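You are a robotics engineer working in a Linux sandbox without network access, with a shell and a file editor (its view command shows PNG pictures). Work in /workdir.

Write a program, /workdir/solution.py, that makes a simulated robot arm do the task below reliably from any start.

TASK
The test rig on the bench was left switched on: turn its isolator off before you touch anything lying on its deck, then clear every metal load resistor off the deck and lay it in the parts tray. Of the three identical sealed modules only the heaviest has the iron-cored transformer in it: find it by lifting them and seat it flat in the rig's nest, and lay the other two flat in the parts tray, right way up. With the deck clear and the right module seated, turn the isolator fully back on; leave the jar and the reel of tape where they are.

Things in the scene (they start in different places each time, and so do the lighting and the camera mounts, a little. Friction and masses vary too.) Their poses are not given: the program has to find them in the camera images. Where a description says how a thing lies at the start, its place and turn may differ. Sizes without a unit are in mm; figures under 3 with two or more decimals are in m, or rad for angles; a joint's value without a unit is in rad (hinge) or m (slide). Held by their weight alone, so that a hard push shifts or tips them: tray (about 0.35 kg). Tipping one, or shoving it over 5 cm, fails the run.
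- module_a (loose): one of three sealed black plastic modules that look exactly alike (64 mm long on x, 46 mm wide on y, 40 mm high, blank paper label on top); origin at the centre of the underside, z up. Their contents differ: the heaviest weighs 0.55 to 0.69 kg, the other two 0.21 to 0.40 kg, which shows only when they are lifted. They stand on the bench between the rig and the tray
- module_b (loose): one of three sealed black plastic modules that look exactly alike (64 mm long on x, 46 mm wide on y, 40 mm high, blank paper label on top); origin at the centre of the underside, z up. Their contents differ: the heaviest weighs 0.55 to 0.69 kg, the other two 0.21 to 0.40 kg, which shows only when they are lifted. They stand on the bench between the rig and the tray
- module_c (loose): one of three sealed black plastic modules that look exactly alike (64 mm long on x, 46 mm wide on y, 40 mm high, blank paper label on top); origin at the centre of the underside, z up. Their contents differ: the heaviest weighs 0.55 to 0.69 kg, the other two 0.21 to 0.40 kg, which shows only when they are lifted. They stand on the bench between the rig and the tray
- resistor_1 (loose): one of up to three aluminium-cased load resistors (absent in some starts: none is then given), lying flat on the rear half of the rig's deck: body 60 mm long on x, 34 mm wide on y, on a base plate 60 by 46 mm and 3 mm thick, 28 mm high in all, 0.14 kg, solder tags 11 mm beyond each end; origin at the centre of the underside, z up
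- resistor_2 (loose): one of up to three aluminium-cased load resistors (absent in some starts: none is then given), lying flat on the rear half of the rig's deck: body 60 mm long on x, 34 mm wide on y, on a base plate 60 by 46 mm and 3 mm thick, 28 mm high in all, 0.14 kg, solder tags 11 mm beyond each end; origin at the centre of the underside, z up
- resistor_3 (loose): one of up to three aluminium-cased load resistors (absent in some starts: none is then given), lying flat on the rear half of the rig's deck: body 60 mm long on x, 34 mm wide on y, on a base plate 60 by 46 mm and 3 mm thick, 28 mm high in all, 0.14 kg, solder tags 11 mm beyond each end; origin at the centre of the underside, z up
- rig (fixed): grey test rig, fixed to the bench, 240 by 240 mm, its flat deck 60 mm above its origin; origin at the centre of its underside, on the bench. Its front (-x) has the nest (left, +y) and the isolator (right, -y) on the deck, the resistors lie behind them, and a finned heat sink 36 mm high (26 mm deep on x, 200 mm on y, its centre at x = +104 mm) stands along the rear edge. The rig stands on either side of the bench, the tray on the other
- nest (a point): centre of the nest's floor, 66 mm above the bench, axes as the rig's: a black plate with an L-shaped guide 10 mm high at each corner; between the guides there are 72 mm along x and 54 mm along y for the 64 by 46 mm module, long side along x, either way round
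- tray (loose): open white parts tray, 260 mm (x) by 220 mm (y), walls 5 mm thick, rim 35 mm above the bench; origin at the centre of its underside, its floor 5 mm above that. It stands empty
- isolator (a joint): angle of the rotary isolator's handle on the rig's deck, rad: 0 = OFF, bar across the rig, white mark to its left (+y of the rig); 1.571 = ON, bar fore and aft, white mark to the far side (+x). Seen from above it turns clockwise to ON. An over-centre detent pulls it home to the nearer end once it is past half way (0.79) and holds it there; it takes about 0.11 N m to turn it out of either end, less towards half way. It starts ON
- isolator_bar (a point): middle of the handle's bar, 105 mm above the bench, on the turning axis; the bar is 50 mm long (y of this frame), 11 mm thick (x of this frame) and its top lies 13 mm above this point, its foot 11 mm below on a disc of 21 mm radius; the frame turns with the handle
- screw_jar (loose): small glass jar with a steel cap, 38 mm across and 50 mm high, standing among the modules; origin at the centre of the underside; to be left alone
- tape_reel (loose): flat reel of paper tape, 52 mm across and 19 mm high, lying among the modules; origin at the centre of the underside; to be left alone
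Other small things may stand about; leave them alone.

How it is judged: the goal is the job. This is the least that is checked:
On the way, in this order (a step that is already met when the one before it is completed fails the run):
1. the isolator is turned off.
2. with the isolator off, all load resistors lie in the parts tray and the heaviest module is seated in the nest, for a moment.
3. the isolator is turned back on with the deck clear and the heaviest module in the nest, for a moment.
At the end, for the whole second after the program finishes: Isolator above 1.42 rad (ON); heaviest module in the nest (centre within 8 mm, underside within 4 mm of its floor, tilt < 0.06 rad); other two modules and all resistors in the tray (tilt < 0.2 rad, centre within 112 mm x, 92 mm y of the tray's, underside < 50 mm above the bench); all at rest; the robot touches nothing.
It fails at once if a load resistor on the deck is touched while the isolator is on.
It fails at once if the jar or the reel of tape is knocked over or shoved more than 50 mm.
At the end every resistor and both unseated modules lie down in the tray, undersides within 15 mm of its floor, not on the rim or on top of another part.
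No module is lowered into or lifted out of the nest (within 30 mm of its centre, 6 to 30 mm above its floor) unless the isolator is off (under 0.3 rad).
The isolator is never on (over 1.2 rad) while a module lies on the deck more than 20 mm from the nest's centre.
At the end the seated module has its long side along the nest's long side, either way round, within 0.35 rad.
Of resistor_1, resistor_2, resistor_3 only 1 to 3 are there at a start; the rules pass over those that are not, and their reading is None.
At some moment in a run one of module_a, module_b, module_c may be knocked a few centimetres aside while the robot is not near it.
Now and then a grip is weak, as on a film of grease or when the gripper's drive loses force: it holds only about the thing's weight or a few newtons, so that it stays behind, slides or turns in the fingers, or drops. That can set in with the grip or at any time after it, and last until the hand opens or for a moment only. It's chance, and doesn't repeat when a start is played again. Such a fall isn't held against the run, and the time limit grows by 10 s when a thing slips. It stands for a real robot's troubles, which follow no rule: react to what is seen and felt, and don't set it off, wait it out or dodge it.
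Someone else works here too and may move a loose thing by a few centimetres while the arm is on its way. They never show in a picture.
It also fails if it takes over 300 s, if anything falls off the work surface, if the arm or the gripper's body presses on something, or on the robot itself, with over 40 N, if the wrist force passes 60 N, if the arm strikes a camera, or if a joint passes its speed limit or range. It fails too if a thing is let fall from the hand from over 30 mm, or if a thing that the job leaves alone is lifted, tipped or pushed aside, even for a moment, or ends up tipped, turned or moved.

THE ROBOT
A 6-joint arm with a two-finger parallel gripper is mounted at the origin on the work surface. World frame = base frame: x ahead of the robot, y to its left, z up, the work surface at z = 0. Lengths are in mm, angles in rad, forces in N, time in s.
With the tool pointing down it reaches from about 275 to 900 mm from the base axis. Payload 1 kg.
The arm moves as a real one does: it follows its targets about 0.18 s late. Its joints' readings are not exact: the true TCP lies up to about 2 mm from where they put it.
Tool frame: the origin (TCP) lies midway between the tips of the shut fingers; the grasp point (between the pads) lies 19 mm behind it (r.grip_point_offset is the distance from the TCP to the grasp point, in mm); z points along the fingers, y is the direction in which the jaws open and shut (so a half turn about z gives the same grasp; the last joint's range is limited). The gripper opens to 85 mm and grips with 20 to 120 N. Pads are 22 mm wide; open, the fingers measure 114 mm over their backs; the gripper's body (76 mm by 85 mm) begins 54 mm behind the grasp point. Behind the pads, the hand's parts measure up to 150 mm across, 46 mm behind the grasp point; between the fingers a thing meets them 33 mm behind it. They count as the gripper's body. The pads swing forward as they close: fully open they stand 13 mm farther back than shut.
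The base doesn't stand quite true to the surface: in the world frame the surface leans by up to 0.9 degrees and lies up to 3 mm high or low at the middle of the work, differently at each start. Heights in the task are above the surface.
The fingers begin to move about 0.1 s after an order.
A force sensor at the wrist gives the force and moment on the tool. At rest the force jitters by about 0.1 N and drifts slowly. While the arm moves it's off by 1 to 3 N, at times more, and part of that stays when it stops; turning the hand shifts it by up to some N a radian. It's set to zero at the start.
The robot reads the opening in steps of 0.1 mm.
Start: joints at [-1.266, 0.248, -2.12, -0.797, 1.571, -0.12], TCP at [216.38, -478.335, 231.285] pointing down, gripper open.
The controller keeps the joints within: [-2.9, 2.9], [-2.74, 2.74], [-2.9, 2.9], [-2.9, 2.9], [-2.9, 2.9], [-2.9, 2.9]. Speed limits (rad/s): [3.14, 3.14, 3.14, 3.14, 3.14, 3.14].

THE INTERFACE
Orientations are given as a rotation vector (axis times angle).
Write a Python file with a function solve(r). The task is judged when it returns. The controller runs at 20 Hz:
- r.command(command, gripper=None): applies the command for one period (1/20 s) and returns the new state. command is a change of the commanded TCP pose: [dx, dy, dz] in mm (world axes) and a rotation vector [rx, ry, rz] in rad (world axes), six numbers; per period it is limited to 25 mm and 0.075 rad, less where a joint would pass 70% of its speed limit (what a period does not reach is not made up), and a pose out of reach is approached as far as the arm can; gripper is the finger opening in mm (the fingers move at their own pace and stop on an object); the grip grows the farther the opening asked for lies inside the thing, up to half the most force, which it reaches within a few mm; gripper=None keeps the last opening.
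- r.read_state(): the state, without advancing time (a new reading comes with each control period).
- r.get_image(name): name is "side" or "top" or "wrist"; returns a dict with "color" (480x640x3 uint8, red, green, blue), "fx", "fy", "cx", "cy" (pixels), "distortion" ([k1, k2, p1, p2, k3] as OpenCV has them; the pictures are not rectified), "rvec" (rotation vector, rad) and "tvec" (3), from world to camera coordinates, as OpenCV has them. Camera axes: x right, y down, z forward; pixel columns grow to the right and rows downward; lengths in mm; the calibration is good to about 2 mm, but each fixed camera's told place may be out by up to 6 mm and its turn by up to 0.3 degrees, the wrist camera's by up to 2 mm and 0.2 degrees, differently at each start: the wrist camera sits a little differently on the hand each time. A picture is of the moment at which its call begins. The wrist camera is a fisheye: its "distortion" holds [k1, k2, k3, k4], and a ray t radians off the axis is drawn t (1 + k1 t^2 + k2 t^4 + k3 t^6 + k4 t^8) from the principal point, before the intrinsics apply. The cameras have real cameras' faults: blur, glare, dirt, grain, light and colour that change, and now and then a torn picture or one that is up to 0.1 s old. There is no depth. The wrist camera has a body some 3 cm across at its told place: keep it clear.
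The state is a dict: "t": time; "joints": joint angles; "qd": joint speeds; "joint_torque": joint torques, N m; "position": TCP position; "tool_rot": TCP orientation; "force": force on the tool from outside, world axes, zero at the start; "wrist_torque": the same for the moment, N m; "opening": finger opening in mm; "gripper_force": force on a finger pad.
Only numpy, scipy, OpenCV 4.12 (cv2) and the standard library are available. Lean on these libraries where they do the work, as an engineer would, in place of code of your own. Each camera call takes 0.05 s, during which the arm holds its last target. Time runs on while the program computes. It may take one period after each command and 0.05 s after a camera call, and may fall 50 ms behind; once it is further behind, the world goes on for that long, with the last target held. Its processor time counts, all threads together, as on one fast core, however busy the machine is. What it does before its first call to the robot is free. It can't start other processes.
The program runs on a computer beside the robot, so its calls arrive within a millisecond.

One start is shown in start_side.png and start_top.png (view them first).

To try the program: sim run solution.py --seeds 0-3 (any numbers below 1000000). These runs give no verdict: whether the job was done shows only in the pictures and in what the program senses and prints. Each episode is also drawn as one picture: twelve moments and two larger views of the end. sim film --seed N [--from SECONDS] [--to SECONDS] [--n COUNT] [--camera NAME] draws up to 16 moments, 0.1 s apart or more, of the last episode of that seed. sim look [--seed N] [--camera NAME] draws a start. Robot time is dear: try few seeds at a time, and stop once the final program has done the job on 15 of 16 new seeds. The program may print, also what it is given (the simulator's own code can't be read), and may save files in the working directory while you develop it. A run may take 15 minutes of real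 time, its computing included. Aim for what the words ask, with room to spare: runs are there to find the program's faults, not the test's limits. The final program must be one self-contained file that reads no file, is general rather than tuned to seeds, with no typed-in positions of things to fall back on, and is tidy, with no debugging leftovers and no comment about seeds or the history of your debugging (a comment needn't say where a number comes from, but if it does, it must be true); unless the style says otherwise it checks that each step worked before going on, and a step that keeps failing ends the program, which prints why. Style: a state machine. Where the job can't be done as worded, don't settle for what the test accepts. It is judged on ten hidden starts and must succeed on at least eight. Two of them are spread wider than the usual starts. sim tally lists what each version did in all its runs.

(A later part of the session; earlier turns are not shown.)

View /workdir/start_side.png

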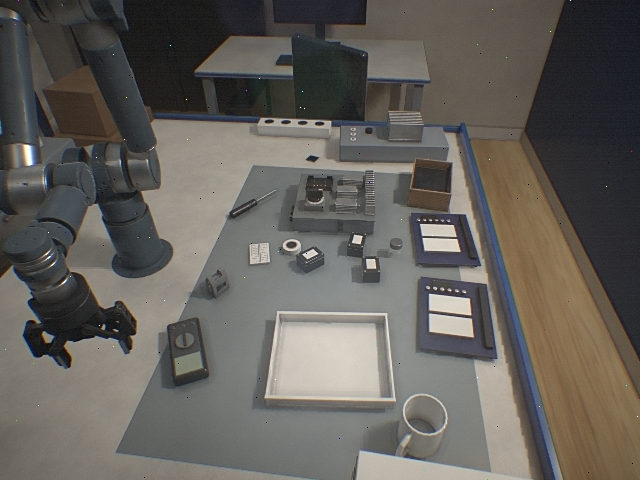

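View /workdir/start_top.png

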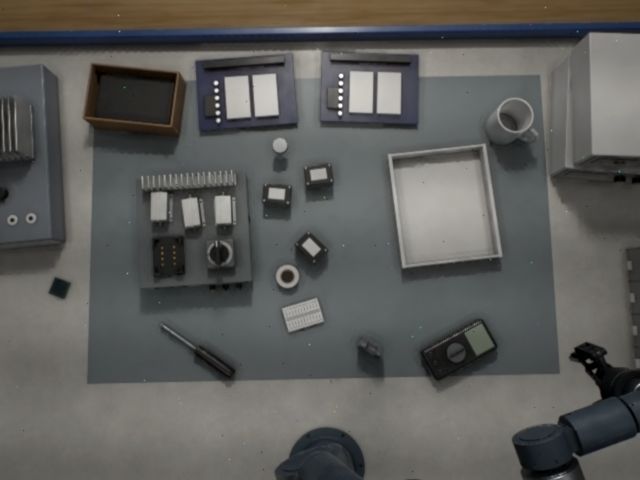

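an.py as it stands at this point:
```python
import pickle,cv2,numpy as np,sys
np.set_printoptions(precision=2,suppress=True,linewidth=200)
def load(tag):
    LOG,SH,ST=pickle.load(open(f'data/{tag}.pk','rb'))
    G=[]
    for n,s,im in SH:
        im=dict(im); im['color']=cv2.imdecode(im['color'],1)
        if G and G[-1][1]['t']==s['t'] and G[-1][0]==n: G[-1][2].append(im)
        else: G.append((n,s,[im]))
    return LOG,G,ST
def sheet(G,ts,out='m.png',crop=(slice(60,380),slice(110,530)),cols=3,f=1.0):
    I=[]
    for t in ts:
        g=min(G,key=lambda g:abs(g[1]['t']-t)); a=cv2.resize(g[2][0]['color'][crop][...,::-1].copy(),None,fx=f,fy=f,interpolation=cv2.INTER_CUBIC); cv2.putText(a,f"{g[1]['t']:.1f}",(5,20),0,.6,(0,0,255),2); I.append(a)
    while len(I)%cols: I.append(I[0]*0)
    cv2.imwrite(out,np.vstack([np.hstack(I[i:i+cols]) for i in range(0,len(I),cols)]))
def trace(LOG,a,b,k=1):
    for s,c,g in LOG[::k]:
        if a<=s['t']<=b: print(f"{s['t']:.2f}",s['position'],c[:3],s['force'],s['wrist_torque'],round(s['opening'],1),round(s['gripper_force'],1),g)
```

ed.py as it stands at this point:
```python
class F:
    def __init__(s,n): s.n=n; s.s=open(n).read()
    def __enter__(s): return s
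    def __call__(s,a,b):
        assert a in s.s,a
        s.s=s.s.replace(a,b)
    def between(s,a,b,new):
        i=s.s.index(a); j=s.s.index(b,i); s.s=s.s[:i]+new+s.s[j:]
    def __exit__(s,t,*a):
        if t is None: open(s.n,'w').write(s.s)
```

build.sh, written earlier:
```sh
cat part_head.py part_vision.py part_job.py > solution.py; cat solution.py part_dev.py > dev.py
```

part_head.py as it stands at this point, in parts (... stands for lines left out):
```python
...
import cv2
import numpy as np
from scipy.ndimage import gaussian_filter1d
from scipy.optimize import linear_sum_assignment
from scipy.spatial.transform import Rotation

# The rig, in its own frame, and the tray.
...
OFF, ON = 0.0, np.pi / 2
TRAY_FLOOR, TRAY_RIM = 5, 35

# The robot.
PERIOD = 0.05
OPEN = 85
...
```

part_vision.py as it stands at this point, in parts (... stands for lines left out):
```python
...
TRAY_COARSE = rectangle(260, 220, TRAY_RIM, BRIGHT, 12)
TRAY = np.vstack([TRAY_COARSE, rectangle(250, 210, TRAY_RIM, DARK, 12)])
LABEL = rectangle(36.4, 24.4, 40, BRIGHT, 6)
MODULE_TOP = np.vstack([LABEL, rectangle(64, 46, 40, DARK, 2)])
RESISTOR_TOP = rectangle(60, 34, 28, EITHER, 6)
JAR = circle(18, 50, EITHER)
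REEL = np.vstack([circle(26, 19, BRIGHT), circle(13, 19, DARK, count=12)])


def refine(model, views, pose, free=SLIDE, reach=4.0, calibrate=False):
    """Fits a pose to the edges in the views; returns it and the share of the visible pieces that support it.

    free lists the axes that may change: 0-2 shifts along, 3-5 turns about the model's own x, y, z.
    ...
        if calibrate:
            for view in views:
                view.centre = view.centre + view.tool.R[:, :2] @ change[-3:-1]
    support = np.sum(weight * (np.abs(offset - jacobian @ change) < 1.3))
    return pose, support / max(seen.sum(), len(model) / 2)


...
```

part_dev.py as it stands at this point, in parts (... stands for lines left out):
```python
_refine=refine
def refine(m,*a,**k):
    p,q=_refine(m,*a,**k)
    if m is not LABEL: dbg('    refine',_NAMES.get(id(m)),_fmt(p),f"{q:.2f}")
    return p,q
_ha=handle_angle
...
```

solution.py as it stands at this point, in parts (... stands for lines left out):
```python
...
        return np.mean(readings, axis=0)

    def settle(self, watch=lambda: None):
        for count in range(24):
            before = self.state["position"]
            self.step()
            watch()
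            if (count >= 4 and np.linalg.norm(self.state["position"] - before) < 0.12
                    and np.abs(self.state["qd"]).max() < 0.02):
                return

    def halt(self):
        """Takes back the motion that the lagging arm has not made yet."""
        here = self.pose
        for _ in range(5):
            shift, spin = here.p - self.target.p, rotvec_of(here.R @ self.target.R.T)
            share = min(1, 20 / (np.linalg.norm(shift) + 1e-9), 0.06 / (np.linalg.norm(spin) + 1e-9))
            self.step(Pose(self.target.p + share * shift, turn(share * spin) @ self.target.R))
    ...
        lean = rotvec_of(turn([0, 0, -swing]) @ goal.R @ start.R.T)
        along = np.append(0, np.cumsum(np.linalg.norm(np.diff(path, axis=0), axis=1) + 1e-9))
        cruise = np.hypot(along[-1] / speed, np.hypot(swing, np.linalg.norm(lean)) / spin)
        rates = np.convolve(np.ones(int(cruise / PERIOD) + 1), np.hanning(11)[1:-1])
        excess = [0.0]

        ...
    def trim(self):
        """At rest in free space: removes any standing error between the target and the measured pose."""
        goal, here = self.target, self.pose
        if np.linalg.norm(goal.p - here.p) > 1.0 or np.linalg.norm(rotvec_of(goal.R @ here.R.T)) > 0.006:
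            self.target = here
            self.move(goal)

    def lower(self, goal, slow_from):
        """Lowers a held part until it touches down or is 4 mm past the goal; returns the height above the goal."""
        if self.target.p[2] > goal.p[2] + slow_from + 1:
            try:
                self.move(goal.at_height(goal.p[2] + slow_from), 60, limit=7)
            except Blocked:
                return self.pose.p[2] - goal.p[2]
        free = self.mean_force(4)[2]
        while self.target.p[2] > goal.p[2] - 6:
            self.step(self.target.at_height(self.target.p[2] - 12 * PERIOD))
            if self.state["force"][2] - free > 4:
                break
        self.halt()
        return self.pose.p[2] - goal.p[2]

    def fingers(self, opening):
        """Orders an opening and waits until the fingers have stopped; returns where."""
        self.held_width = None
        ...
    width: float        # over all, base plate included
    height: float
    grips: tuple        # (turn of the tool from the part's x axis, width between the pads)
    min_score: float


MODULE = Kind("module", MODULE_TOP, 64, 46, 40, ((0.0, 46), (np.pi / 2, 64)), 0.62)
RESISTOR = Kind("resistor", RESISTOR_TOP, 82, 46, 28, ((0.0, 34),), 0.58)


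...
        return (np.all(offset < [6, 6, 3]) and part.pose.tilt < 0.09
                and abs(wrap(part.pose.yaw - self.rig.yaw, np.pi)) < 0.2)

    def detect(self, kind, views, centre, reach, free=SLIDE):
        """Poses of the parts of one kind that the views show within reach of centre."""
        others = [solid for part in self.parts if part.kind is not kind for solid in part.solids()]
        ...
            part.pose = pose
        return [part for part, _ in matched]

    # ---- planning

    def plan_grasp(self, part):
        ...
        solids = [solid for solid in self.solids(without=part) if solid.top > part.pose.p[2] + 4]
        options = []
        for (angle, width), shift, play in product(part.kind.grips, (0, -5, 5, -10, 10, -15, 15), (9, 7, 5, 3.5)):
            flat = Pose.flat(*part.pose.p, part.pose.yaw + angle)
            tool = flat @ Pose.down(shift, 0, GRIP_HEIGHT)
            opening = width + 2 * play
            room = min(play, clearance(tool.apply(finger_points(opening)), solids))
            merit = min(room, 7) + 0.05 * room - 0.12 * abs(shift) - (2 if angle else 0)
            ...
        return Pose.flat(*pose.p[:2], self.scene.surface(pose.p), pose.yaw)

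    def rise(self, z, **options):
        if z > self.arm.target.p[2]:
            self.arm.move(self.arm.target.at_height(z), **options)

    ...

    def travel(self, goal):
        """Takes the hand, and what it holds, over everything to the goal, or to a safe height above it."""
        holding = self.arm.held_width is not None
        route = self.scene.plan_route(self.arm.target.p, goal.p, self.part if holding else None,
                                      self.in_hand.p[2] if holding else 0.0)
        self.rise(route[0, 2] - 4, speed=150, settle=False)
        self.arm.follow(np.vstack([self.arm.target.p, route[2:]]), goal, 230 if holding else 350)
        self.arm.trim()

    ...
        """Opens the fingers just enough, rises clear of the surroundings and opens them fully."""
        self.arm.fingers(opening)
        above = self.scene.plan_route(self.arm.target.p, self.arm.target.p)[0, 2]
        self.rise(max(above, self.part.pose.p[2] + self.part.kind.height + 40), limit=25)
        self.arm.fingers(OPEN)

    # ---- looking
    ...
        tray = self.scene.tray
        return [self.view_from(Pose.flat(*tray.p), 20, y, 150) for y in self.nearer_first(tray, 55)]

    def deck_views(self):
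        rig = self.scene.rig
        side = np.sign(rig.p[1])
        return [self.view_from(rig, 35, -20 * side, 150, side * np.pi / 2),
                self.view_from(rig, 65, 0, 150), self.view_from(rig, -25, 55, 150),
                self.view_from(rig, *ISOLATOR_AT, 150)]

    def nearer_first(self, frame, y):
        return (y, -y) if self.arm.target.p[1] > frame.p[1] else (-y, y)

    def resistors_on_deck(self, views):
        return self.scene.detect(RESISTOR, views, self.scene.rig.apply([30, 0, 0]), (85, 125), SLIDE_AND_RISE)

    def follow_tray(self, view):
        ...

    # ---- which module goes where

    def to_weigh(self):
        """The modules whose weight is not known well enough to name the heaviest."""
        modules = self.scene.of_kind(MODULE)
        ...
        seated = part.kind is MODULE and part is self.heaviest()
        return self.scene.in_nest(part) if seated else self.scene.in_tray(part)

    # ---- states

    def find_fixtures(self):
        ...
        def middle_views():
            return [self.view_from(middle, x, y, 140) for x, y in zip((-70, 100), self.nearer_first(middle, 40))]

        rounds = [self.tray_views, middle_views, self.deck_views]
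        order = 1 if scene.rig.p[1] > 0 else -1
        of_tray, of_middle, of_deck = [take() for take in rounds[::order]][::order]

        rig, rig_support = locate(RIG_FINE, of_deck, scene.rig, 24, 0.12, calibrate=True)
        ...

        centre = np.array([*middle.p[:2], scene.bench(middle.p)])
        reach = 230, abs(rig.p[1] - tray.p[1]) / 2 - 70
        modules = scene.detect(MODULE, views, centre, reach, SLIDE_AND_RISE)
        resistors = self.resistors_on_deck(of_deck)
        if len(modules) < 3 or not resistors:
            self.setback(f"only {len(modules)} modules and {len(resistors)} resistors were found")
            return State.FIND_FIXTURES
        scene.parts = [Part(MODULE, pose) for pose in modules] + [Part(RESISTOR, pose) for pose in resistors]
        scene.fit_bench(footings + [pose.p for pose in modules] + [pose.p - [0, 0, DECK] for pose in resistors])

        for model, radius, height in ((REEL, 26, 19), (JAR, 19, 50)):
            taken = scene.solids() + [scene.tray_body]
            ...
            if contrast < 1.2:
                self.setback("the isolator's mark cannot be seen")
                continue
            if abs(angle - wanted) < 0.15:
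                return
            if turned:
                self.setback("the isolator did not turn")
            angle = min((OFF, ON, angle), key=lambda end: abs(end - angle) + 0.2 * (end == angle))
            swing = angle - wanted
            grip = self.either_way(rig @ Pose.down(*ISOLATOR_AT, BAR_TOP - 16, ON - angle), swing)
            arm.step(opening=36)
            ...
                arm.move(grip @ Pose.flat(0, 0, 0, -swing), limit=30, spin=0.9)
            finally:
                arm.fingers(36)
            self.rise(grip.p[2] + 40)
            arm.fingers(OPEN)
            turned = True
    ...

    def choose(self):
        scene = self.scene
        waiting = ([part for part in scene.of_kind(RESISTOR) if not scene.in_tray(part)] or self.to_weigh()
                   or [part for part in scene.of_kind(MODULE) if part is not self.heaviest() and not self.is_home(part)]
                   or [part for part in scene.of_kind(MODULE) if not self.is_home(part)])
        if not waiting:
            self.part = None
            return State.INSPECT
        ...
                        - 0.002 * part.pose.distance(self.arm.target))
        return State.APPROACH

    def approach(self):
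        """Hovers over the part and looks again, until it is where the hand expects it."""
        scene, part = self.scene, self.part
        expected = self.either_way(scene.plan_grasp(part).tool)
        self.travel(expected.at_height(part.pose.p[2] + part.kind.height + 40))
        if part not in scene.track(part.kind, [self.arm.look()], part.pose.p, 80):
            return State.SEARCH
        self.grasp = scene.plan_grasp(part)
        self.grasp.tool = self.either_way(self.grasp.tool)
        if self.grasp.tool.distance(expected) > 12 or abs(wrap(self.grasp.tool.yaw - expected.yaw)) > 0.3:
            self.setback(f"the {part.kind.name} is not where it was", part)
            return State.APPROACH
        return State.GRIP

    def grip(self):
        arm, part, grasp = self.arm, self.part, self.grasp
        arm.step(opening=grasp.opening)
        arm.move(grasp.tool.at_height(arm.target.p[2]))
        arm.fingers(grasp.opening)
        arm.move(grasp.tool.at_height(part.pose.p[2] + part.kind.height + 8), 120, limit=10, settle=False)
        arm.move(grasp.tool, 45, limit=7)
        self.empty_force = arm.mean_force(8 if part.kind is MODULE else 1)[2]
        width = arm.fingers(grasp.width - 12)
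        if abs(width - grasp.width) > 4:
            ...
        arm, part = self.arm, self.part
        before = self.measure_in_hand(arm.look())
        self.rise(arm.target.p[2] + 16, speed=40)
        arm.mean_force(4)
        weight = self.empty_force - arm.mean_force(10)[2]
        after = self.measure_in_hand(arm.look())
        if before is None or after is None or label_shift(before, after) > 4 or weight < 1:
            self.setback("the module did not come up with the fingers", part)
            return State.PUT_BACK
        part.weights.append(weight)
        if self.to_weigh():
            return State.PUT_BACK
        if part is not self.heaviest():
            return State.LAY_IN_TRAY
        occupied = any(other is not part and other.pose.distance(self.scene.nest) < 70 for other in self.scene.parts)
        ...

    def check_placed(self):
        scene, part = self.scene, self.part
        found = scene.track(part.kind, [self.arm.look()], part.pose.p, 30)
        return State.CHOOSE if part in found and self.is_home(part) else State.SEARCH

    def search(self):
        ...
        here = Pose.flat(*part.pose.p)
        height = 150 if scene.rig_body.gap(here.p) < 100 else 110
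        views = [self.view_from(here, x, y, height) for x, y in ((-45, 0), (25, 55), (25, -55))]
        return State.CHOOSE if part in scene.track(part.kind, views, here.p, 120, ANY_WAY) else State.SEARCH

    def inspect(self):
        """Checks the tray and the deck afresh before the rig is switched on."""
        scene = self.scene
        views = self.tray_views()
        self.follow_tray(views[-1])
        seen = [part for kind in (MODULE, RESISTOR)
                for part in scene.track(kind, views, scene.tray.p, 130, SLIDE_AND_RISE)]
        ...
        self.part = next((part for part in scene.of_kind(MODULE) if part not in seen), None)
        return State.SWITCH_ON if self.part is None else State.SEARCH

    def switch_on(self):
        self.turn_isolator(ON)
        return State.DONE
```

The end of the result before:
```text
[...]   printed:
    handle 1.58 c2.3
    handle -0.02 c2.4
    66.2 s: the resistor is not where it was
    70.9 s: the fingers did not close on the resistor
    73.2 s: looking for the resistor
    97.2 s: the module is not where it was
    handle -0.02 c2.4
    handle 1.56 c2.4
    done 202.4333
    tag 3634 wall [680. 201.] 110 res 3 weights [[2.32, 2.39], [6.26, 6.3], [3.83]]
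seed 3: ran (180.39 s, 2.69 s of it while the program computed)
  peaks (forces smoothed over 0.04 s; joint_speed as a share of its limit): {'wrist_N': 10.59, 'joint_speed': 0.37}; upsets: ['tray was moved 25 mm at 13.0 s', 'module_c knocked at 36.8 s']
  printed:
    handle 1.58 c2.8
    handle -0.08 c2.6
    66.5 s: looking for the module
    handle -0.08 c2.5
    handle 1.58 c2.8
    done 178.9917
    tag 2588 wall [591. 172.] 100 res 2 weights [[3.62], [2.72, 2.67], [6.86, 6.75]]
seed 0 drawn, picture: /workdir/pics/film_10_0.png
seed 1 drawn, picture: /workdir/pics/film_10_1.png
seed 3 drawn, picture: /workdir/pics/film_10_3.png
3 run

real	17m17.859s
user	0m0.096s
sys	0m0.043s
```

```bash
cd /workdir; grep -A40 -m1 '^1[23][0-9].* seat' data/1465.txt | cut -c1-200; echo; sed -n '/approach resistor/,$p' data/3634.txt | head -50| cut -c1-200; echo; grep -B6 -A8 '66.5 search' data/2588.txt| cut -c1-200; grep -h -E 'JAR|REEL|offset|refine RIG|refine TRAY ' data/{1465,3634,2588}.txt
```

```text
126.4 seat module(650.5,-151.0,4.2 y1.13 t0.00) 
    inhand (0.9,1.9,6.2 y-3.14 t0.02) was (0.0,0.0,8.0 y-3.14 t0.00)
    lower 1.9
137.2 check_placed module(465.4,349.6,73.4 y-0.13 t0.00) 
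    search MODULE_TOP ['0.69(466.9,351.1,73.4 y3.06 t0.00)', '0.27(436.9,327.1,73.4 y2.70 t0.00)', '0.22(495.4,379.6,73.4 y2.88 t0.00)']
    refine MODULE_TOP (466.7,349.5,73.4 y3.01 t0.00) 0.80
137.2 choose module(466.7,349.5,73.4 y3.01 t0.00) 
137.2 inspect  
    refine TRAY (535.0,-339.3,3.6 y0.07 t0.00) 0.45
    search TRAY_COARSE ['0.77(535.7,-336.1,3.6 y0.07 t0.00)']
    refine TRAY (534.9,-335.5,3.6 y0.08 t0.00) 0.46
    search MODULE_TOP ['0.95(585.2,-285.1,7.6 y1.62 t0.00)', '0.89(483.2,-295.6,7.6 y1.62 t0.00)', '0.60(445.7,-288.1,7.6 y1.53 t0.00)']
    refine MODULE_TOP (585.1,-285.5,8.4 y1.65 t0.00) 0.90
    refine MODULE_TOP (481.9,-294.8,8.4 y1.65 t0.00) 0.86
    search RESISTOR_TOP ['0.76(541.7,-388.6,7.6 y1.62 t0.00)', '0.67(471.2,-394.6,7.6 y1.62 t0.00)', '0.52(532.7,-280.6,7.6 y0.09 t0.00)']
    refine RESISTOR_TOP (542.2,-389.5,6.8 y1.64 t0.00) 0.79
    refine RESISTOR_TOP (471.1,-394.0,8.1 y1.63 t0.00) 0.73
    search MODULE_TOP ['0.55(466.9,349.6,73.4 y3.06 t0.00)', '0.17(426.4,351.1,73.4 y1.62 t0.00)', '0.16(475.9,387.1,73.4 y0.00 t0.00)']
    search RESISTOR_TOP ['0.31(507.9,334.9,67.9 y1.17 t0.00)', '0.29(483.9,225.4,67.9 y0.90 t0.00)', '0.24(477.9,310.9,67.9 y0.09 t0.00)']
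149.7 search module(466.7,349.5,73.4 y3.01 t0.00) 
!! 149.7 s: looking for the module
    search MODULE_TOP ['0.73(468.2,349.5,73.4 y3.06 t0.00)', '0.34(444.2,304.5,73.4 y3.06 t0.00)', '0.31(586.7,232.5,73.4 y1.62 t0.00)']
    refine MODULE_TOP (467.7,351.7,74.3 y3.01 t0.04) 0.86
153.8 choose module(467.7,351.7,74.3 y3.01 t0.04) 
153.8 inspect  
    refine TRAY (535.0,-339.4,3.6 y0.07 t0.00) 0.45
    search TRAY_COARSE ['0.76(535.7,-336.1,3.6 y0.07 t0.00)']
    refine TRAY (534.9,-335.3,3.6 y0.08 t0.00) 0.42
    search MODULE_TOP ['0.96(585.2,-285.1,7.6 y1.62 t0.00)', '0.89(481.7,-294.1,7.6 y1.62 t0.00)', '0.58(444.2,-286.6,7.6 y1.62 t0.00)']
    refine MODULE_TOP (585.1,-285.4,8.4 y1.65 t0.00) 0.90
    refine MODULE_TOP (482.0,-294.8,8.4 y1.65 t0.00) 0.86
    search RESISTOR_TOP ['0.75(541.7,-390.1,7.6 y1.62 t0.00)', '0.66(471.2,-394.6,7.6 y1.62 t0.00)', '0.53(531.2,-280.6,7.6 y0.09 t0.00)']
    refine RESISTOR_TOP (542.2,-389.5,6.9 y1.64 t0.00) 0.84
    refine RESISTOR_TOP (471.1,-394.1,8.0 y1.62 t0.00) 0.72
    search MODULE_TOP ['0.55(466.9,349.6,73.4 y3.06 t0.00)', '0.17(426.4,351.1,73.4 y1.62 t0.00)', '0.16(477.4,387.1,73.4 y0.00 t0.00)']
    search RESISTOR_TOP ['0.32(507.9,334.9,67.9 y1.17 t0.00)', '0.29(482.4,222.4,67.9 y0.81 t0.00)', '0.25(464.4,318.4,67.9 y3.06 t0.00)']
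166.1 search module(467.7,351.7,74.3 y3.01 t0.04) 
!! 166.1 s: looking for the module
    search MODULE_TOP ['0.72(467.7,350.2,73.4 y3.06 t0.00)', '0.33(455.7,306.7,73.4 y2.88 t0.00)', '0.31(557.7,240.7,73.4 y1.44 t0.00)']
    refine MODULE_TOP (467.8,351.8,74.3 y3.01 t0.04) 0.85
170.2 choose module(467.8,351.8,74.3 y3.01 t0.04) 

29.1 approach resistor(528.1,-233.3,60.7 y0.19 t0.00) 
    search RESISTOR_TOP ['0.96(528.1,-233.3,61.4 y0.18 t0.00)', '0.70(478.6,-254.3,61.4 y1.71 t0.00)', '0.57(552.1,-312.8,61.4 y1.71 t0.00)']
    refine RESISTOR_TOP (528.6,-234.0,61.4 y0.19 t0.00) 0.99
    refine RESISTOR_TOP (477.5,-254.3,61.9 y1.73 t0.00) 0.78
30.8 grip resistor(528.6,-234.0,61.4 y0.19 t0.00) room 9.0 op 52 w 34
34.3 lay_in_tray resistor(528.6,-234.0,61.4 y0.19 t0.00) 
    refine TRAY (578.3,249.3,1.2 y-0.02 t0.00) 0.85
    search TRAY_COARSE ['0.53(578.1,253.6,1.2 y-0.02 t0.00)']
    refine TRAY (578.5,250.5,1.2 y-0.02 t0.00) 0.69
    lower -3.3
45.3 check_placed resistor(577.1,197.6,6.1 y1.55 t0.00) 
    search RESISTOR_TOP ['0.67(578.6,196.1,6.1 y1.53 t0.00)', '0.17(547.1,173.6,6.1 y1.62 t0.00)', '0.14(605.6,167.6,6.1 y0.99 t0.00)']
    refine RESISTOR_TOP (578.6,196.9,6.1 y1.54 t0.00) 0.87
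45.3 choose resistor(578.6,196.9,6.1 y1.54 t0.00) 
45.3 approach resistor(546.5,-363.4,60.7 y0.26 t0.00) 
    search RESISTOR_TOP ['0.94(545.0,-364.9,61.1 y0.27 t0.00)', '0.75(537.5,-301.9,61.1 y0.18 t0.00)', '0.58(489.5,-369.4,61.1 y1.53 t0.00)']
    refine RESISTOR_TOP (545.5,-364.5,61.1 y0.25 t0.00) 0.99
    refine RESISTOR_TOP (537.8,-301.9,61.3 y0.20 t0.00) 1.00
    refine RESISTOR_TOP (488.0,-369.5,61.7 y1.45 t0.00) 0.48
49.1 grip resistor(545.5,-364.5,61.1 y0.25 t0.00) room 9.0 op 52 w 34
52.6 lay_in_tray resistor(545.5,-364.5,61.1 y0.25 t0.00) 
    refine TRAY (578.3,249.3,1.2 y-0.02 t0.00) 0.85
    search TRAY_COARSE ['0.53(578.1,253.6,1.2 y-0.02 t0.00)']
    refine TRAY (578.5,250.6,1.2 y-0.02 t0.00) 0.73
    lower -0.1
63.8 check_placed resistor(505.1,199.2,6.8 y1.55 t0.00) 
    search RESISTOR_TOP ['0.63(506.6,197.7,6.8 y1.53 t0.00)', '0.26(475.1,175.2,6.8 y1.53 t0.00)', '0.13(484.1,229.2,6.8 y2.52 t0.00)']
    refine RESISTOR_TOP (507.2,199.0,6.8 y1.54 t0.00) 0.87
63.8 choose resistor(507.2,199.0,6.8 y1.54 t0.00) 
63.8 approach resistor(477.5,-254.3,61.9 y1.73 t0.00) 
    search RESISTOR_TOP ['0.68(467.0,-245.3,61.9 y1.71 t0.00)', '0.53(422.0,-252.8,61.9 y1.71 t0.00)', '0.52(522.5,-291.8,61.9 y1.89 t0.00)']
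    refine RESISTOR_TOP (466.1,-244.1,62.0 y1.72 t0.00) 0.67
!! 66.2 s: the resistor is not where it was
66.2 approach resistor(466.1,-244.1,62.0 y1.72 t0.00) 
    search RESISTOR_TOP ['0.64(464.6,-244.1,62.0 y1.71 t0.00)', '0.60(421.1,-250.1,62.0 y1.80 t0.00)', '0.42(446.6,-319.1,62.0 y0.18 t0.00)']
    refine RESISTOR_TOP (465.2,-243.1,62.0 y1.72 t0.00) 0.70
    refine RESISTOR_TOP (421.9,-247.4,68.8 y1.77 t0.00) 0.85
67.2 grip resistor(465.2,-243.1,62.0 y1.72 t0.00) room 9.0 op 52 w 34
!! 70.9 s: the fingers did not close on the resistor
73.2 search resistor(465.2,-243.1,62.0 y1.72 t0.00) 
!! 73.2 s: looking for the resistor
    search RESISTOR_TOP ['0.91(540.2,-301.6,62.0 y0.18 t0.00)', '0.51(414.2,-259.6,62.0 y1.71 t0.00)', '0.41(462.2,-255.1,62.0 y1.71 t0.00)']
    refine RESISTOR_TOP (538.9,-300.9,61.3 y0.21 t0.02) 0.92
78.3 choose resistor(538.9,-300.9,61.3 y0.21 t0.02) 
78.3 approach resistor(538.9,-300.9,61.3 y0.21 t0.02) 
    search RESISTOR_TOP ['0.96(538.9,-302.4,61.2 y0.18 t0.00)', '0.54(478.9,-315.9,61.2 y0.18 t0.00)', '0.46(468.4,-278.4,61.2 y0.18 t0.00)']
    refine RESISTOR_TOP (538.4,-301.9,61.2 y0.20 t0.00) 0.99
79.9 grip resistor(538.4,-301.9,61.2 y0.20 t0.00) room 9.0 op 52 w 34
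83.4 lay_in_tray resistor(538.4,-301.9,61.2 y0.20 t0.00) 
    refine TRAY (578.4,249.4,1.2 y-0.02 t0.00) 0.83

63.4 check_placed resistor(346.4,354.2,3.9 y1.48 t0.00) 
    search RESISTOR_TOP ['0.72(350.9,355.7,3.9 y1.44 t0.00)', '0.35(326.9,324.2,3.9 y2.70 t0.00)', '0.15(316.4,373.7,3.9 y1.44 t0.00)']
    refine RESISTOR_TOP (349.0,354.6,3.9 y1.48 t0.00) 0.97
63.4 choose resistor(349.0,354.6,3.9 y1.48 t0.00) 
63.4 approach module(579.1,49.2,1.1 y2.91 t0.00) 
    search MODULE_TOP ['0.48(625.6,113.7,0.8 y0.54 t0.00)', '0.47(571.6,98.7,0.8 y2.97 t0.00)', '0.44(519.1,89.7,0.8 y2.88 t0.00)']
66.5 search module(579.1,49.2,1.1 y2.91 t0.00) 
!! 66.5 s: looking for the module
    search MODULE_TOP ['0.92(505.6,-63.3,0.8 y2.52 t0.00)', '0.88(558.1,118.2,0.8 y2.97 t0.00)', '0.39(502.6,101.7,0.8 y2.43 t0.00)']
    refine MODULE_TOP (505.9,-61.4,0.5 y2.56 t0.01) 0.92
    refine MODULE_TOP (557.7,120.4,1.4 y2.92 t0.02) 0.92
70.6 choose module(557.7,120.4,1.4 y2.92 t0.02) 
70.6 approach module(505.9,-61.4,0.5 y2.56 t0.01) 
    search MODULE_TOP ['0.92(585.4,-112.4,-0.5 y2.61 t0.00)', '0.92(504.4,-62.9,-0.5 y2.52 t0.00)', '0.47(531.4,-119.9,-0.5 y2.97 t0.00)']
    refine MODULE_TOP (587.8,-111.9,0.3 y2.62 t0.00) 0.96
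    refine RIG_FINE (512.7,287.8,7.4 y-0.13 t0.00) 0.77
    refine TRAY (535.7,-339.1,3.6 y0.07 t0.00) 0.50
    search REEL ['0.89(440.0,116.0,5.3 y0.00 t0.00)']
    search JAR ['0.54(688.0,134.0,5.3 y0.00 t0.00)']
   offset [ 1.82  0.28 -0.  ] plane [ 5.47 -0.04  0.85]
    refine TRAY (535.3,-341.5,3.6 y0.08 t0.00) 0.49
    refine TRAY (535.3,-341.5,3.6 y0.08 t0.00) 0.49
    refine TRAY (535.4,-341.5,3.6 y0.08 t0.00) 0.50
    refine TRAY (535.4,-341.5,3.6 y0.08 t0.00) 0.50
    refine TRAY (535.3,-341.6,3.6 y0.08 t0.00) 0.49
    refine TRAY (535.3,-341.6,3.6 y0.08 t0.00) 0.49
    refine TRAY (535.4,-341.5,3.6 y0.08 t0.00) 0.49
    refine TRAY (535.4,-341.5,3.6 y0.08 t0.00) 0.49
    refine TRAY (535.0,-339.3,3.6 y0.07 t0.00) 0.45
    refine TRAY (534.9,-335.5,3.6 y0.08 t0.00) 0.46
    refine TRAY (535.0,-339.4,3.6 y0.07 t0.00) 0.45
    refine TRAY (534.9,-335.3,3.6 y0.08 t0.00) 0.42
    refine TRAY (535.0,-339.4,3.6 y0.07 t0.00) 0.45
    refine TRAY (535.0,-335.3,3.6 y0.08 t0.00) 0.42
    refine TRAY (535.1,-339.6,3.6 y0.07 t0.00) 0.48
    refine TRAY (534.9,-335.3,3.6 y0.08 t0.00) 0.41
    refine TRAY (535.0,-339.4,3.6 y0.07 t0.00) 0.45
    refine TRAY (534.9,-335.4,3.6 y0.08 t0.00) 0.44
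    refine RIG_FINE (496.5,-304.1,2.8 y0.15 t0.00) 0.81
    refine TRAY (578.1,247.6,1.2 y-0.02 t0.00) 0.64
    search REEL ['0.95(400.0,93.0,1.8 y0.00 t0.00)']
    search JAR ['0.53(716.0,75.0,1.8 y0.00 t0.00)']
   offset [ 1.17  2.25 -0.  ] plane [ 1.29 -1.    0.05]
    refine TRAY (578.3,249.3,1.2 y-0.02 t0.00) 0.85
    refine TRAY (578.5,250.5,1.2 y-0.02 t0.00) 0.69
    refine TRAY (578.3,249.3,1.2 y-0.02 t0.00) 0.85
    refine TRAY (578.5,250.6,1.2 y-0.02 t0.00) 0.73
    refine TRAY (578.4,249.4,1.2 y-0.02 t0.00) 0.83
    refine TRAY (578.6,250.6,1.2 y-0.02 t0.00) 0.73
    refine TRAY (578.5,249.5,1.2 y-0.02 t0.00) 0.83
    refine TRAY (578.6,250.6,1.2 y-0.02 t0.00) 0.73
    refine TRAY (578.4,249.3,1.2 y-0.02 t0.00) 0.85
    refine TRAY (578.6,250.6,1.2 y-0.02 t0.00) 0.73
    refine TRAY (578.8,247.7,1.2 y-0.02 t0.00) 0.63
    refine TRAY (617.3,246.9,1.2 y-0.02 t0.00) 0.41
    refine RIG_FINE (483.9,-304.4,-2.4 y0.03 t0.00) 0.86
    refine TRAY (422.8,397.2,0.1 y-0.09 t0.00) 0.68
    search REEL ['0.98(458.0,149.0,-1.3 y0.00 t0.00)']
    search JAR ['0.85(660.0,137.0,-1.3 y0.00 t0.00)']
   offset [0.24 0.76 0.  ] plane [0.25 1.26 0.34]
    refine TRAY (424.6,398.6,0.1 y-0.09 t0.00) 0.94
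    refine TRAY (424.6,398.6,0.1 y-0.09 t0.00) 0.94
    refine TRAY (424.6,398.6,0.1 y-0.09 t0.00) 0.97
    refine TRAY (424.6,398.6,0.1 y-0.09 t0.00) 0.97
    refine TRAY (424.5,398.6,0.1 y-0.09 t0.00) 0.92
    refine TRAY (424.5,398.6,0.1 y-0.09 t0.00) 0.92
    refine TRAY (424.4,398.5,0.1 y-0.09 t0.00) 0.91
    refine TRAY (424.4,398.5,0.1 y-0.09 t0.00) 0.91
    refine TRAY (423.4,397.3,0.1 y-0.10 t0.00) 0.69
    refine TRAY (423.4,397.3,0.1 y-0.10 t0.00) 0.69
```

```bash
cd /workdir; python3 -c "
from an import *
L,G,S=load(1465)
sheet(G,[137.2,144.5,147,148.5,149.7,141,39,45,30],f=1.1)
for (a,n),(b,_) in zip(S[:40],S[1:]): print(n,round(b-a,1),end='; ')
"
```

View /workdir/m.png

```text
find_fixtures 0.0; survey 15.5; switch_off 11.9; choose 0.0; approach 1.6; grip 3.6; lay_in_tray 10.7; check_placed 0.0; choose 0.0; approach 3.5; grip 3.5; lay_in_tray 10.8; check_placed 0.0; choose 0.0; approach 1.9; grip 4.4; weigh 1.9; put_back 4.0; choose 0.0; approach 1.9; grip 4.1; weigh 1.9; put_back 4.0; choose 0.0; approach 1.2; approach 1.3; grip 4.2; weigh 1.9; lay_in_tray 8.8; check_placed 0.0; choose 0.0; approach 1.5; grip 4.2; weigh 1.9; lay_in_tray 8.5; check_placed 0.0; choose 0.0; approach 1.8; grip 4.2; weigh 1.9;
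```

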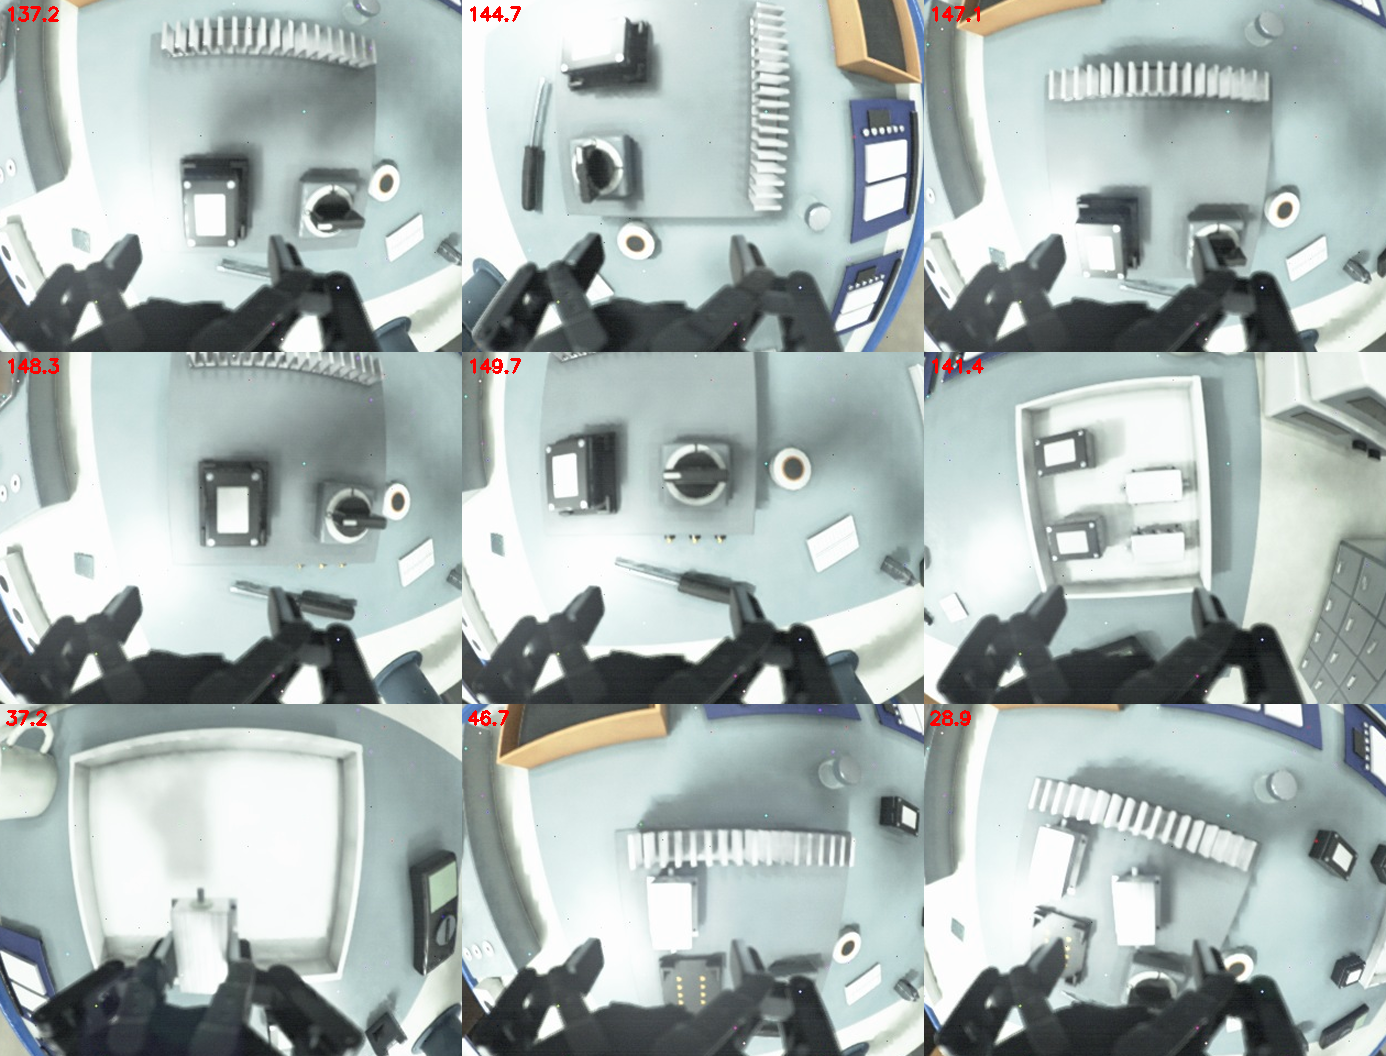

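```bash
cd /workdir; python3 - <<'E'
from ed import F
with F('part_head.py') as r:
    r('''# The robot.''','''HEAVY_FROM = 4.65       # N, half way between the heaviest light module and the lightest heavy one

# The robot.''')
with F('part_vision.py') as r:
    r("MODULE_TOP = np.vstack([LABEL, rectangle(64, 46, 40, DARK, 2)])\n","")
    r('''returns it and the share of the visible pieces that support it.''','''returns it and the share of pieces that fit in the best view.''')
    r('''    support = np.sum(weight * (np.abs(offset - jacobian @ change) < 1.3))
    return pose, support / max(seen.sum(), len(model) / 2)''','''    support = (weight * (np.abs(offset - jacobian @ change) < 1.3)).reshape(len(views), -1).sum(axis=1)
    return pose, np.max(support / np.maximum(seen.reshape(len(views), -1).sum(axis=1), 0.7 * len(model)))''')
with F('part_job.py') as r:
    r("    min_score: float\n","    min_score: float    # of the search, over all views\n    min_support: float  # of the fit, in the best view\n")
    r("MODULE_TOP, 64, 46, 40, ((0.0, 46), (np.pi / 2, 64)), 0.62)","LABEL, 64, 46, 40, ((0.0, 46), (np.pi / 2, 64)), 0.5, 0.75)")
    r("((0.0, 34),), 0.58)","((0.0, 34),), 0.55, 0.55)")
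    r.between('    def detect(','    # ---- planning','''    def lies_flat(self, pose):
        return pose.tilt < 0.1 and abs(pose.p[2] - self.surface(pose.p)) < 6

    def detect(self, kind, views, centre, reach, free=SLIDE):
        """Parts of one kind within reach of centre, as (score, pose), best first.

        They are looked for lying flat at the level of centre, unless they are free to lie any way.
        """
        taken = self.rig_fittings() + self.bystanders
        if free is ANY_WAY:
            highest = DECK + 21 if self.rig_body.gap(centre) < np.max(reach) else 42
            heights = self.bench(centre) + np.arange(0, highest + 1, 7)
        else:
            heights = [self.surface(centre)]
            taken += [solid for part in self.parts if part.kind is not kind for solid in part.solids()]
            if kind is RESISTOR:
                taken.append(Solid(self.nest, *NEST_PLATE, 0))

        def allowed(points):
            return np.all([solid.gap(points) > 12 for solid in taken], axis=0)

        peaks = [peak for z in heights for peak in
                 search(kind.model, views, [centre[0], centre[1], z], reach, HALF_TURN, 2.0, 4, allowed)]
        found = []
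        for score, pose in sorted(peaks, key=lambda peak: -peak[0]):
            if score < kind.min_score or any(pose.distance(other) < 35 for _, other in found):
                continue
            if free is not ANY_WAY and abs(pose.p[2] - self.surface(pose.p)) > 12:
                continue
            pose, support = refine(kind.model, views, pose, free)
            if support > kind.min_support and pose.p[2] > self.surface(pose.p) - 12:
                found.append((score, pose))
        return found

    def find(self, part, views, reach, free=SLIDE):
        """Finds a part again near where it was last seen, without taking one of its kind for it."""
        found = self.detect(part.kind, views, part.pose.p, reach, free)
        for other in self.of_kind(part.kind):
            if other is not part:
                found = [(score, pose) for score, pose in found if pose.distance(other.pose) > 25]
        if not found:
            return False
        _, part.pose = max(found, key=lambda item: item[0] - 0.002 * item[1].distance(part.pose))
        if self.lies_flat(part.pose):
            part.pose = Pose.flat(*part.pose.p, part.pose.yaw)
        return True

''')
    r('''            flat = Pose.flat(*part.pose.p, part.pose.yaw + angle)
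            tool = flat @ Pose.down(shift, 0, GRIP_HEIGHT)
''','''            tool = part.pose @ Pose.flat(0, 0, 0, angle) @ Pose.down(shift, 0, GRIP_HEIGHT)
''')
    r("from scipy.optimize import linear_sum_assignment\n","") if False else None
    # motion
    r("spin=1.1,","spin=1.3,")
    r("230 if holding else 350","280 if holding else 440")
    r("np.hanning(11)[1:-1]","np.hanning(8 + min(4, int(along[-1] / 60)))[1:-1]")
    r('''            if (count >= 4 and np.linalg.norm(self.state["position"] - before) < 0.12
                    and np.abs(self.state["qd"]).max() < 0.02):''','''            if (count >= 3 and np.linalg.norm(self.state["position"] - before) < 0.2
                    and np.abs(self.state["qd"]).max() < 0.02):''')
    r("np.linalg.norm(goal.p - here.p) > 1.0 or np.linalg.norm(rotvec_of(goal.R @ here.R.T)) > 0.006","np.linalg.norm(goal.p - here.p) > 2.0 or np.linalg.norm(rotvec_of(goal.R @ here.R.T)) > 0.012")
    r('''        for _ in range(5):
            shift, spin''','''        for _ in range(4):
            shift, spin''')
    r.between('    def lower(','    def fingers','''    def lower(self, goal, slow_from):
        """Lowers a held part until it touches down or is past the goal; returns its height above the goal."""
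        free = self.mean_force(2)[2]
        try:
            self.move(goal.at_height(min(self.target.p[2], goal.p[2] + slow_from)), 70, limit=7, settle=False)
        except Blocked:
            return self.pose.p[2] - goal.p[2]
        while self.target.p[2] > goal.p[2] - 8 and self.state["force"][2] - free < 4:
            self.step(self.target.at_height(self.target.p[2] - 14 * PERIOD))
        self.halt()
        return self.pose.p[2] - goal.p[2]

''')
    r('''        holding = self.arm.held_width is not None
''','''        if np.allclose(self.arm.target.p, goal.p, atol=0.5) and np.allclose(self.arm.target.R, goal.R, atol=0.01):
            return
        holding = self.arm.held_width is not None
''')
    r('''        if z > self.arm.target.p[2]:''','''        if z > self.arm.target.p[2] + 1:''')
    r('''self.part.kind.height + 40), limit=25)
        self.arm.fingers(OPEN)''','''self.part.kind.height + 40), limit=25, settle=False)
        self.arm.fingers(OPEN)
        self.arm.settle()''')
    r("for count in range(24):","for count in range(24):")
    r.between('    def deck_views','    def nearer_first','''    def deck_views(self):
        return [self.view_from(self.scene.rig, x, y, 150) for x, y in ((65, 0), (-25, 55), ISOLATOR_AT)]

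''')
    r('''        return self.scene.detect(RESISTOR, views, self.scene.rig.apply([30, 0, 0]), (85, 125), SLIDE_AND_RISE)''','''        found = self.scene.detect(RESISTOR, views, self.scene.rig.apply([30, 0, 0]), (85, 125), SLIDE_AND_RISE)
        return [Part(RESISTOR, pose) for _, pose in found[:3]]''')
    r('''        rounds = [self.tray_views, middle_views, self.deck_views]
        order = 1 if scene.rig.p[1] > 0 else -1
''','''        def rig_views():
            """One of them is a quarter turn from the others, which shows where the camera sits on the hand."""
            return [self.view_from(scene.rig, 35, -20 * order, 150, order * np.pi / 2)] + self.deck_views()

        order = 1 if scene.rig.p[1] > 0 else -1     # the arm starts on the right and works its way left
        rounds = [self.tray_views, middle_views, rig_views]
''')
    r('''        modules = scene.detect(MODULE, views, centre, reach, SLIDE_AND_RISE)
''','''        modules = [Part(MODULE, pose) for _, pose in scene.detect(MODULE, views, centre, reach, SLIDE_AND_RISE)[:3]]
''')
    r('''        scene.parts = [Part(MODULE, pose) for pose in modules] + [Part(RESISTOR, pose) for pose in resistors]
        scene.fit_bench(footings + [pose.p for pose in modules] + [pose.p - [0, 0, DECK] for pose in resistors])
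''','''        scene.parts = modules + resistors
        scene.fit_bench(footings + [part.pose.p for part in modules]
                        + [part.pose.p - [0, 0, DECK] for part in resistors])
''')
    r("if abs(angle - wanted) < 0.15:","if abs(angle - wanted) < 0.2:")
    r('''            angle = min((OFF, ON, angle), key=lambda end: abs(end - angle) + 0.2 * (end == angle))
''','''            for end in (OFF, ON):
                angle = end if abs(angle - end) < 0.2 else angle
''')
    r("spin=0.9","spin=1.1")
    r("self.rise(grip.p[2] + 40)","self.rise(grip.p[2] + 40, settle=False)")
    r.between('    def to_weigh','    # ---- states','''    def in_doubt(self):
        """The modules that are too close in weight to name the heaviest, and may be weighed once more."""
        modules = self.scene.of_kind(MODULE)
        if not all(module.weights for module in modules):
            return []
        close = [module for module in modules if module.weight > max(other.weight for other in modules) - 0.9]
        return [module for module in close if len(module.weights) < 3] if len(close) > 1 else []

    def belongs_in_nest(self, module):
        """By its own weight while some are unweighed; in the end by comparing all three."""
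        modules = self.scene.of_kind(MODULE)
        if all(other.weights for other in modules):
            return module is max(modules, key=lambda other: other.weight)
        return bool(module.weights) and module.weight > HEAVY_FROM

    def is_home(self, part):
        if part.kind is RESISTOR:
            return self.scene.in_tray(part)
        if not part.weights:
            return False
        return self.scene.in_nest(part) if self.belongs_in_nest(part) else self.scene.in_tray(part)

''')
    r.between('        waiting = ([part','        if not waiting','''        astray = [part for part in scene.parts if not self.is_home(part)]
        waiting = ([part for part in astray if part.kind is RESISTOR]
                   or [part for part in astray if not self.belongs_in_nest(part)] or self.in_doubt() or astray)
''')
    r.between('    def approach','        self.empty_force = arm','''    def approach(self):
        """Hovers over the part and looks again, until it is where the hand expects it."""
        scene, part = self.scene, self.part
        expected = self.either_way(scene.plan_grasp(part).tool)
        self.travel(expected @ Pose.flat(0, 0, GRIP_HEIGHT - part.kind.height - 40))
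        if scene.lies_flat(part.pose) and not scene.find(part, [self.arm.look()], 80):
            return State.SEARCH
        self.grasp = scene.plan_grasp(part)
        self.grasp.tool = self.either_way(self.grasp.tool)
        if self.grasp.tool.distance(expected) > 12 or abs(wrap(self.grasp.tool.yaw - expected.yaw)) > 0.3:
            self.setback(f"the {part.kind.name} is not where it was", part)
            return State.APPROACH
        return State.GRIP

    def grip(self):
        arm, part, grasp = self.arm, self.part, self.grasp
        above = grasp.tool @ Pose.flat(0, 0, GRIP_HEIGHT - part.kind.height - 8)
        arm.step(opening=grasp.opening)
        arm.move(above.at_height(arm.target.p[2]), settle=False)
        arm.move(above, 120, limit=10, settle=False)
        arm.move(grasp.tool, 50, limit=7)
''')
    r("arm.mean_force(8 if","arm.mean_force(6 if")
    r("        arm.mean_force(4)\n        weight = self.empty_force - arm.mean_force(10)[2]","        weight = self.empty_force - arm.mean_force(8)[2]")
    r('''        if self.to_weigh():
            return State.PUT_BACK
        if part is not self.heaviest():''','''        if part in self.in_doubt():
            return State.PUT_BACK
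        if not self.belongs_in_nest(part):''')
    r('''        found = scene.track(part.kind, [self.arm.look()], part.pose.p, 30)
        return State.CHOOSE if part in found and self.is_home(part) else State.SEARCH''','''        return State.CHOOSE if scene.find(part, [self.arm.look()], 20) and self.is_home(part) else State.SEARCH''')
    r("State.CHOOSE if part in scene.track(part.kind, views, here.p, 120, ANY_WAY) else","State.CHOOSE if scene.find(part, views, 120, ANY_WAY) else")
    r.between('        views = self.tray_views()\n','    def switch_on','''        of_tray = self.tray_views()
        self.follow_tray(of_tray[-1])
        of_deck = self.deck_views()
        for part in scene.parts:
            if not scene.find(part, of_deck if scene.in_nest(part) else of_tray, 20, SLIDE_AND_RISE):
                self.part = part
                return State.SEARCH
        scene.parts += self.resistors_on_deck(of_deck)
        if all(self.is_home(part) for part in scene.parts):
            return State.SWITCH_ON
        self.setback("the last check found a part out of place")
        return State.CHOOSE

''')
with F('part_head.py') as r:
    r("from scipy.optimize import linear_sum_assignment\n","")
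with F('part_dev.py') as r:
    r("if m is not LABEL:","if len(a)<3 or a[2] not in ((0,1,2,3),(0,1,2,4)):")
E
sh build.sh; cat > t5.py <<'E'
# offline: replay survey-like detection on recorded views
from an import *
import dev; from dev import *
for tag,rig,ts,c,z in ((1465,(512.7,287.8,7.4,-.13),(147,148.3,149.7),(466,350),7),):
    L,G,S=load(tag)
    V=[]
    for t in ts:
        g=min(G,key=lambda g:abs(g[1]['t']-t)); s=g[1]; V.append(View(g[2],Pose(s['position'],turn(s['tool_rot'])),PAST_OPEN_HAND).correct(np.array([1.8,.3,0])))
    sc=Scene(Pose.flat(*rig),Pose.flat(535,-339,3.6,.07)); sc.plane=np.array([5.47,0,.0085])
    p=Part(MODULE,sc.nest); sc.parts=[p]
    print(sc.find(p,V,20,SLIDE_AND_RISE),sc.in_nest(p))
    t=time.time(); print(sc.find(p,V,120,ANY_WAY),sc.in_nest(p),time.time()-t)
dev._print('\n'.join(TXT))
E
python3 t5.py
```

```text
True True
True True 3.1645328998565674
    search LABEL ['0.89(465.3,349.5,73.4 y3.06 t0.00)', '-1.00(445.3,329.5,73.4 y0.63 t0.00)', '-1.00(445.3,329.5,73.4 y0.63 t0.00)', '-1.00(445.3,329.5,73.4 y0.63 t0.00)']
    refine LABEL (466.7,349.7,74.6 y3.02 t0.00) 1.00
!! True True
    search LABEL ['0.51(358.7,281.7,8.4 y2.79 t0.00)', '0.47(466.7,293.7,8.4 y1.44 t0.00)', '0.42(354.7,237.7,8.4 y0.00 t0.00)', '0.41(428.7,297.7,8.4 y1.62 t0.00)']
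    search LABEL ['0.50(362.7,281.7,15.4 y2.88 t0.00)', '0.47(466.7,291.7,15.4 y1.62 t0.00)', '0.45(428.7,299.7,15.4 y1.44 t0.00)', '0.42(356.7,237.7,15.4 y0.00 t0.00)']
    search LABEL ['0.50(434.7,299.7,22.4 y1.80 t0.00)', '0.49(472.7,289.7,22.4 y2.61 t0.00)', '0.47(366.7,285.7,22.4 y2.97 t0.00)', '0.41(360.7,235.7,22.4 y2.52 t0.00)']
    search LABEL ['0.51(436.7,299.7,29.4 y1.80 t0.00)', '0.50(474.7,289.7,29.4 y0.63 t0.00)', '0.44(356.7,253.7,29.4 y1.89 t0.00)', '0.42(458.7,351.7,29.4 y3.06 t0.00)']
    search LABEL ['0.51(474.7,289.7,36.4 y0.63 t0.00)', '0.50(460.7,351.7,36.4 y3.06 t0.00)', '0.49(436.7,299.7,36.4 y1.80 t0.00)', '0.44(360.7,253.7,36.4 y1.80 t0.00)']
    search LABEL ['0.55(462.7,349.7,43.4 y3.06 t0.00)', '0.49(476.7,289.7,43.4 y0.63 t0.00)', '0.47(438.7,297.7,43.4 y1.62 t0.00)', '0.44(362.7,253.7,43.4 y1.80 t0.00)']
    search LABEL ['0.59(464.7,351.7,50.4 y2.97 t0.00)', '0.48(470.7,289.7,50.4 y0.45 t0.00)', '0.44(368.7,255.7,50.4 y2.07 t0.00)', '0.43(384.7,303.7,50.4 y1.26 t0.00)']
    search LABEL ['0.62(466.7,351.7,57.4 y2.97 t0.00)', '0.46(372.7,257.7,57.4 y1.89 t0.00)', '0.45(472.7,289.7,57.4 y0.36 t0.00)', '0.40(390.7,305.7,57.4 y1.17 t0.00)']
    search LABEL ['0.70(464.7,353.7,64.4 y2.97 t0.00)', '0.47(376.7,257.7,64.4 y1.89 t0.00)', '0.42(454.7,295.7,64.4 y1.44 t0.00)', '0.41(388.7,295.7,64.4 y1.26 t0.00)']
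    search LABEL ['0.87(464.7,349.7,71.4 y3.06 t0.00)', '0.49(384.7,237.7,71.4 y2.79 t0.00)', '0.43(382.7,275.7,71.4 y0.90 t0.00)', '0.39(462.7,295.7,71.4 y1.62 t0.00)']
    search LABEL ['0.88(468.7,347.7,78.4 y2.97 t0.00)', '0.49(386.7,237.7,78.4 y2.88 t0.00)', '0.44(386.7,277.7,78.4 y1.35 t0.00)', '0.41(544.7,469.7,78.4 y0.72 t0.00)']
    search LABEL ['0.78(468.7,345.7,85.4 y3.06 t0.00)', '0.52(586.7,469.7,85.4 y2.97 t0.00)', '0.51(382.7,247.7,85.4 y1.62 t0.00)', '0.48(548.7,467.7,85.4 y2.97 t0.00)']
    refine LABEL (466.5,352.9,74.9 y3.02 t0.08) 1.00
    refine LABEL (585.9,469.9,84.6 y-3.13 t0.03) 0.49
    refine LABEL (365.0,283.9,14.1 y2.90 t0.03) 0.39
    refine LABEL (378.6,251.7,93.4 y1.47 t0.22) 0.46
    refine LABEL (427.1,294.9,34.0 y1.79 t0.28) 0.37
    refine LABEL (470.5,295.4,38.8 y0.70 t0.22) 0.27
    refine LABEL (364.8,283.5,14.1 y2.91 t0.03) 0.36
    refine LABEL (478.8,291.2,26.5 y0.68 t0.15) 0.34
!! True True 3.1645328998565674
```

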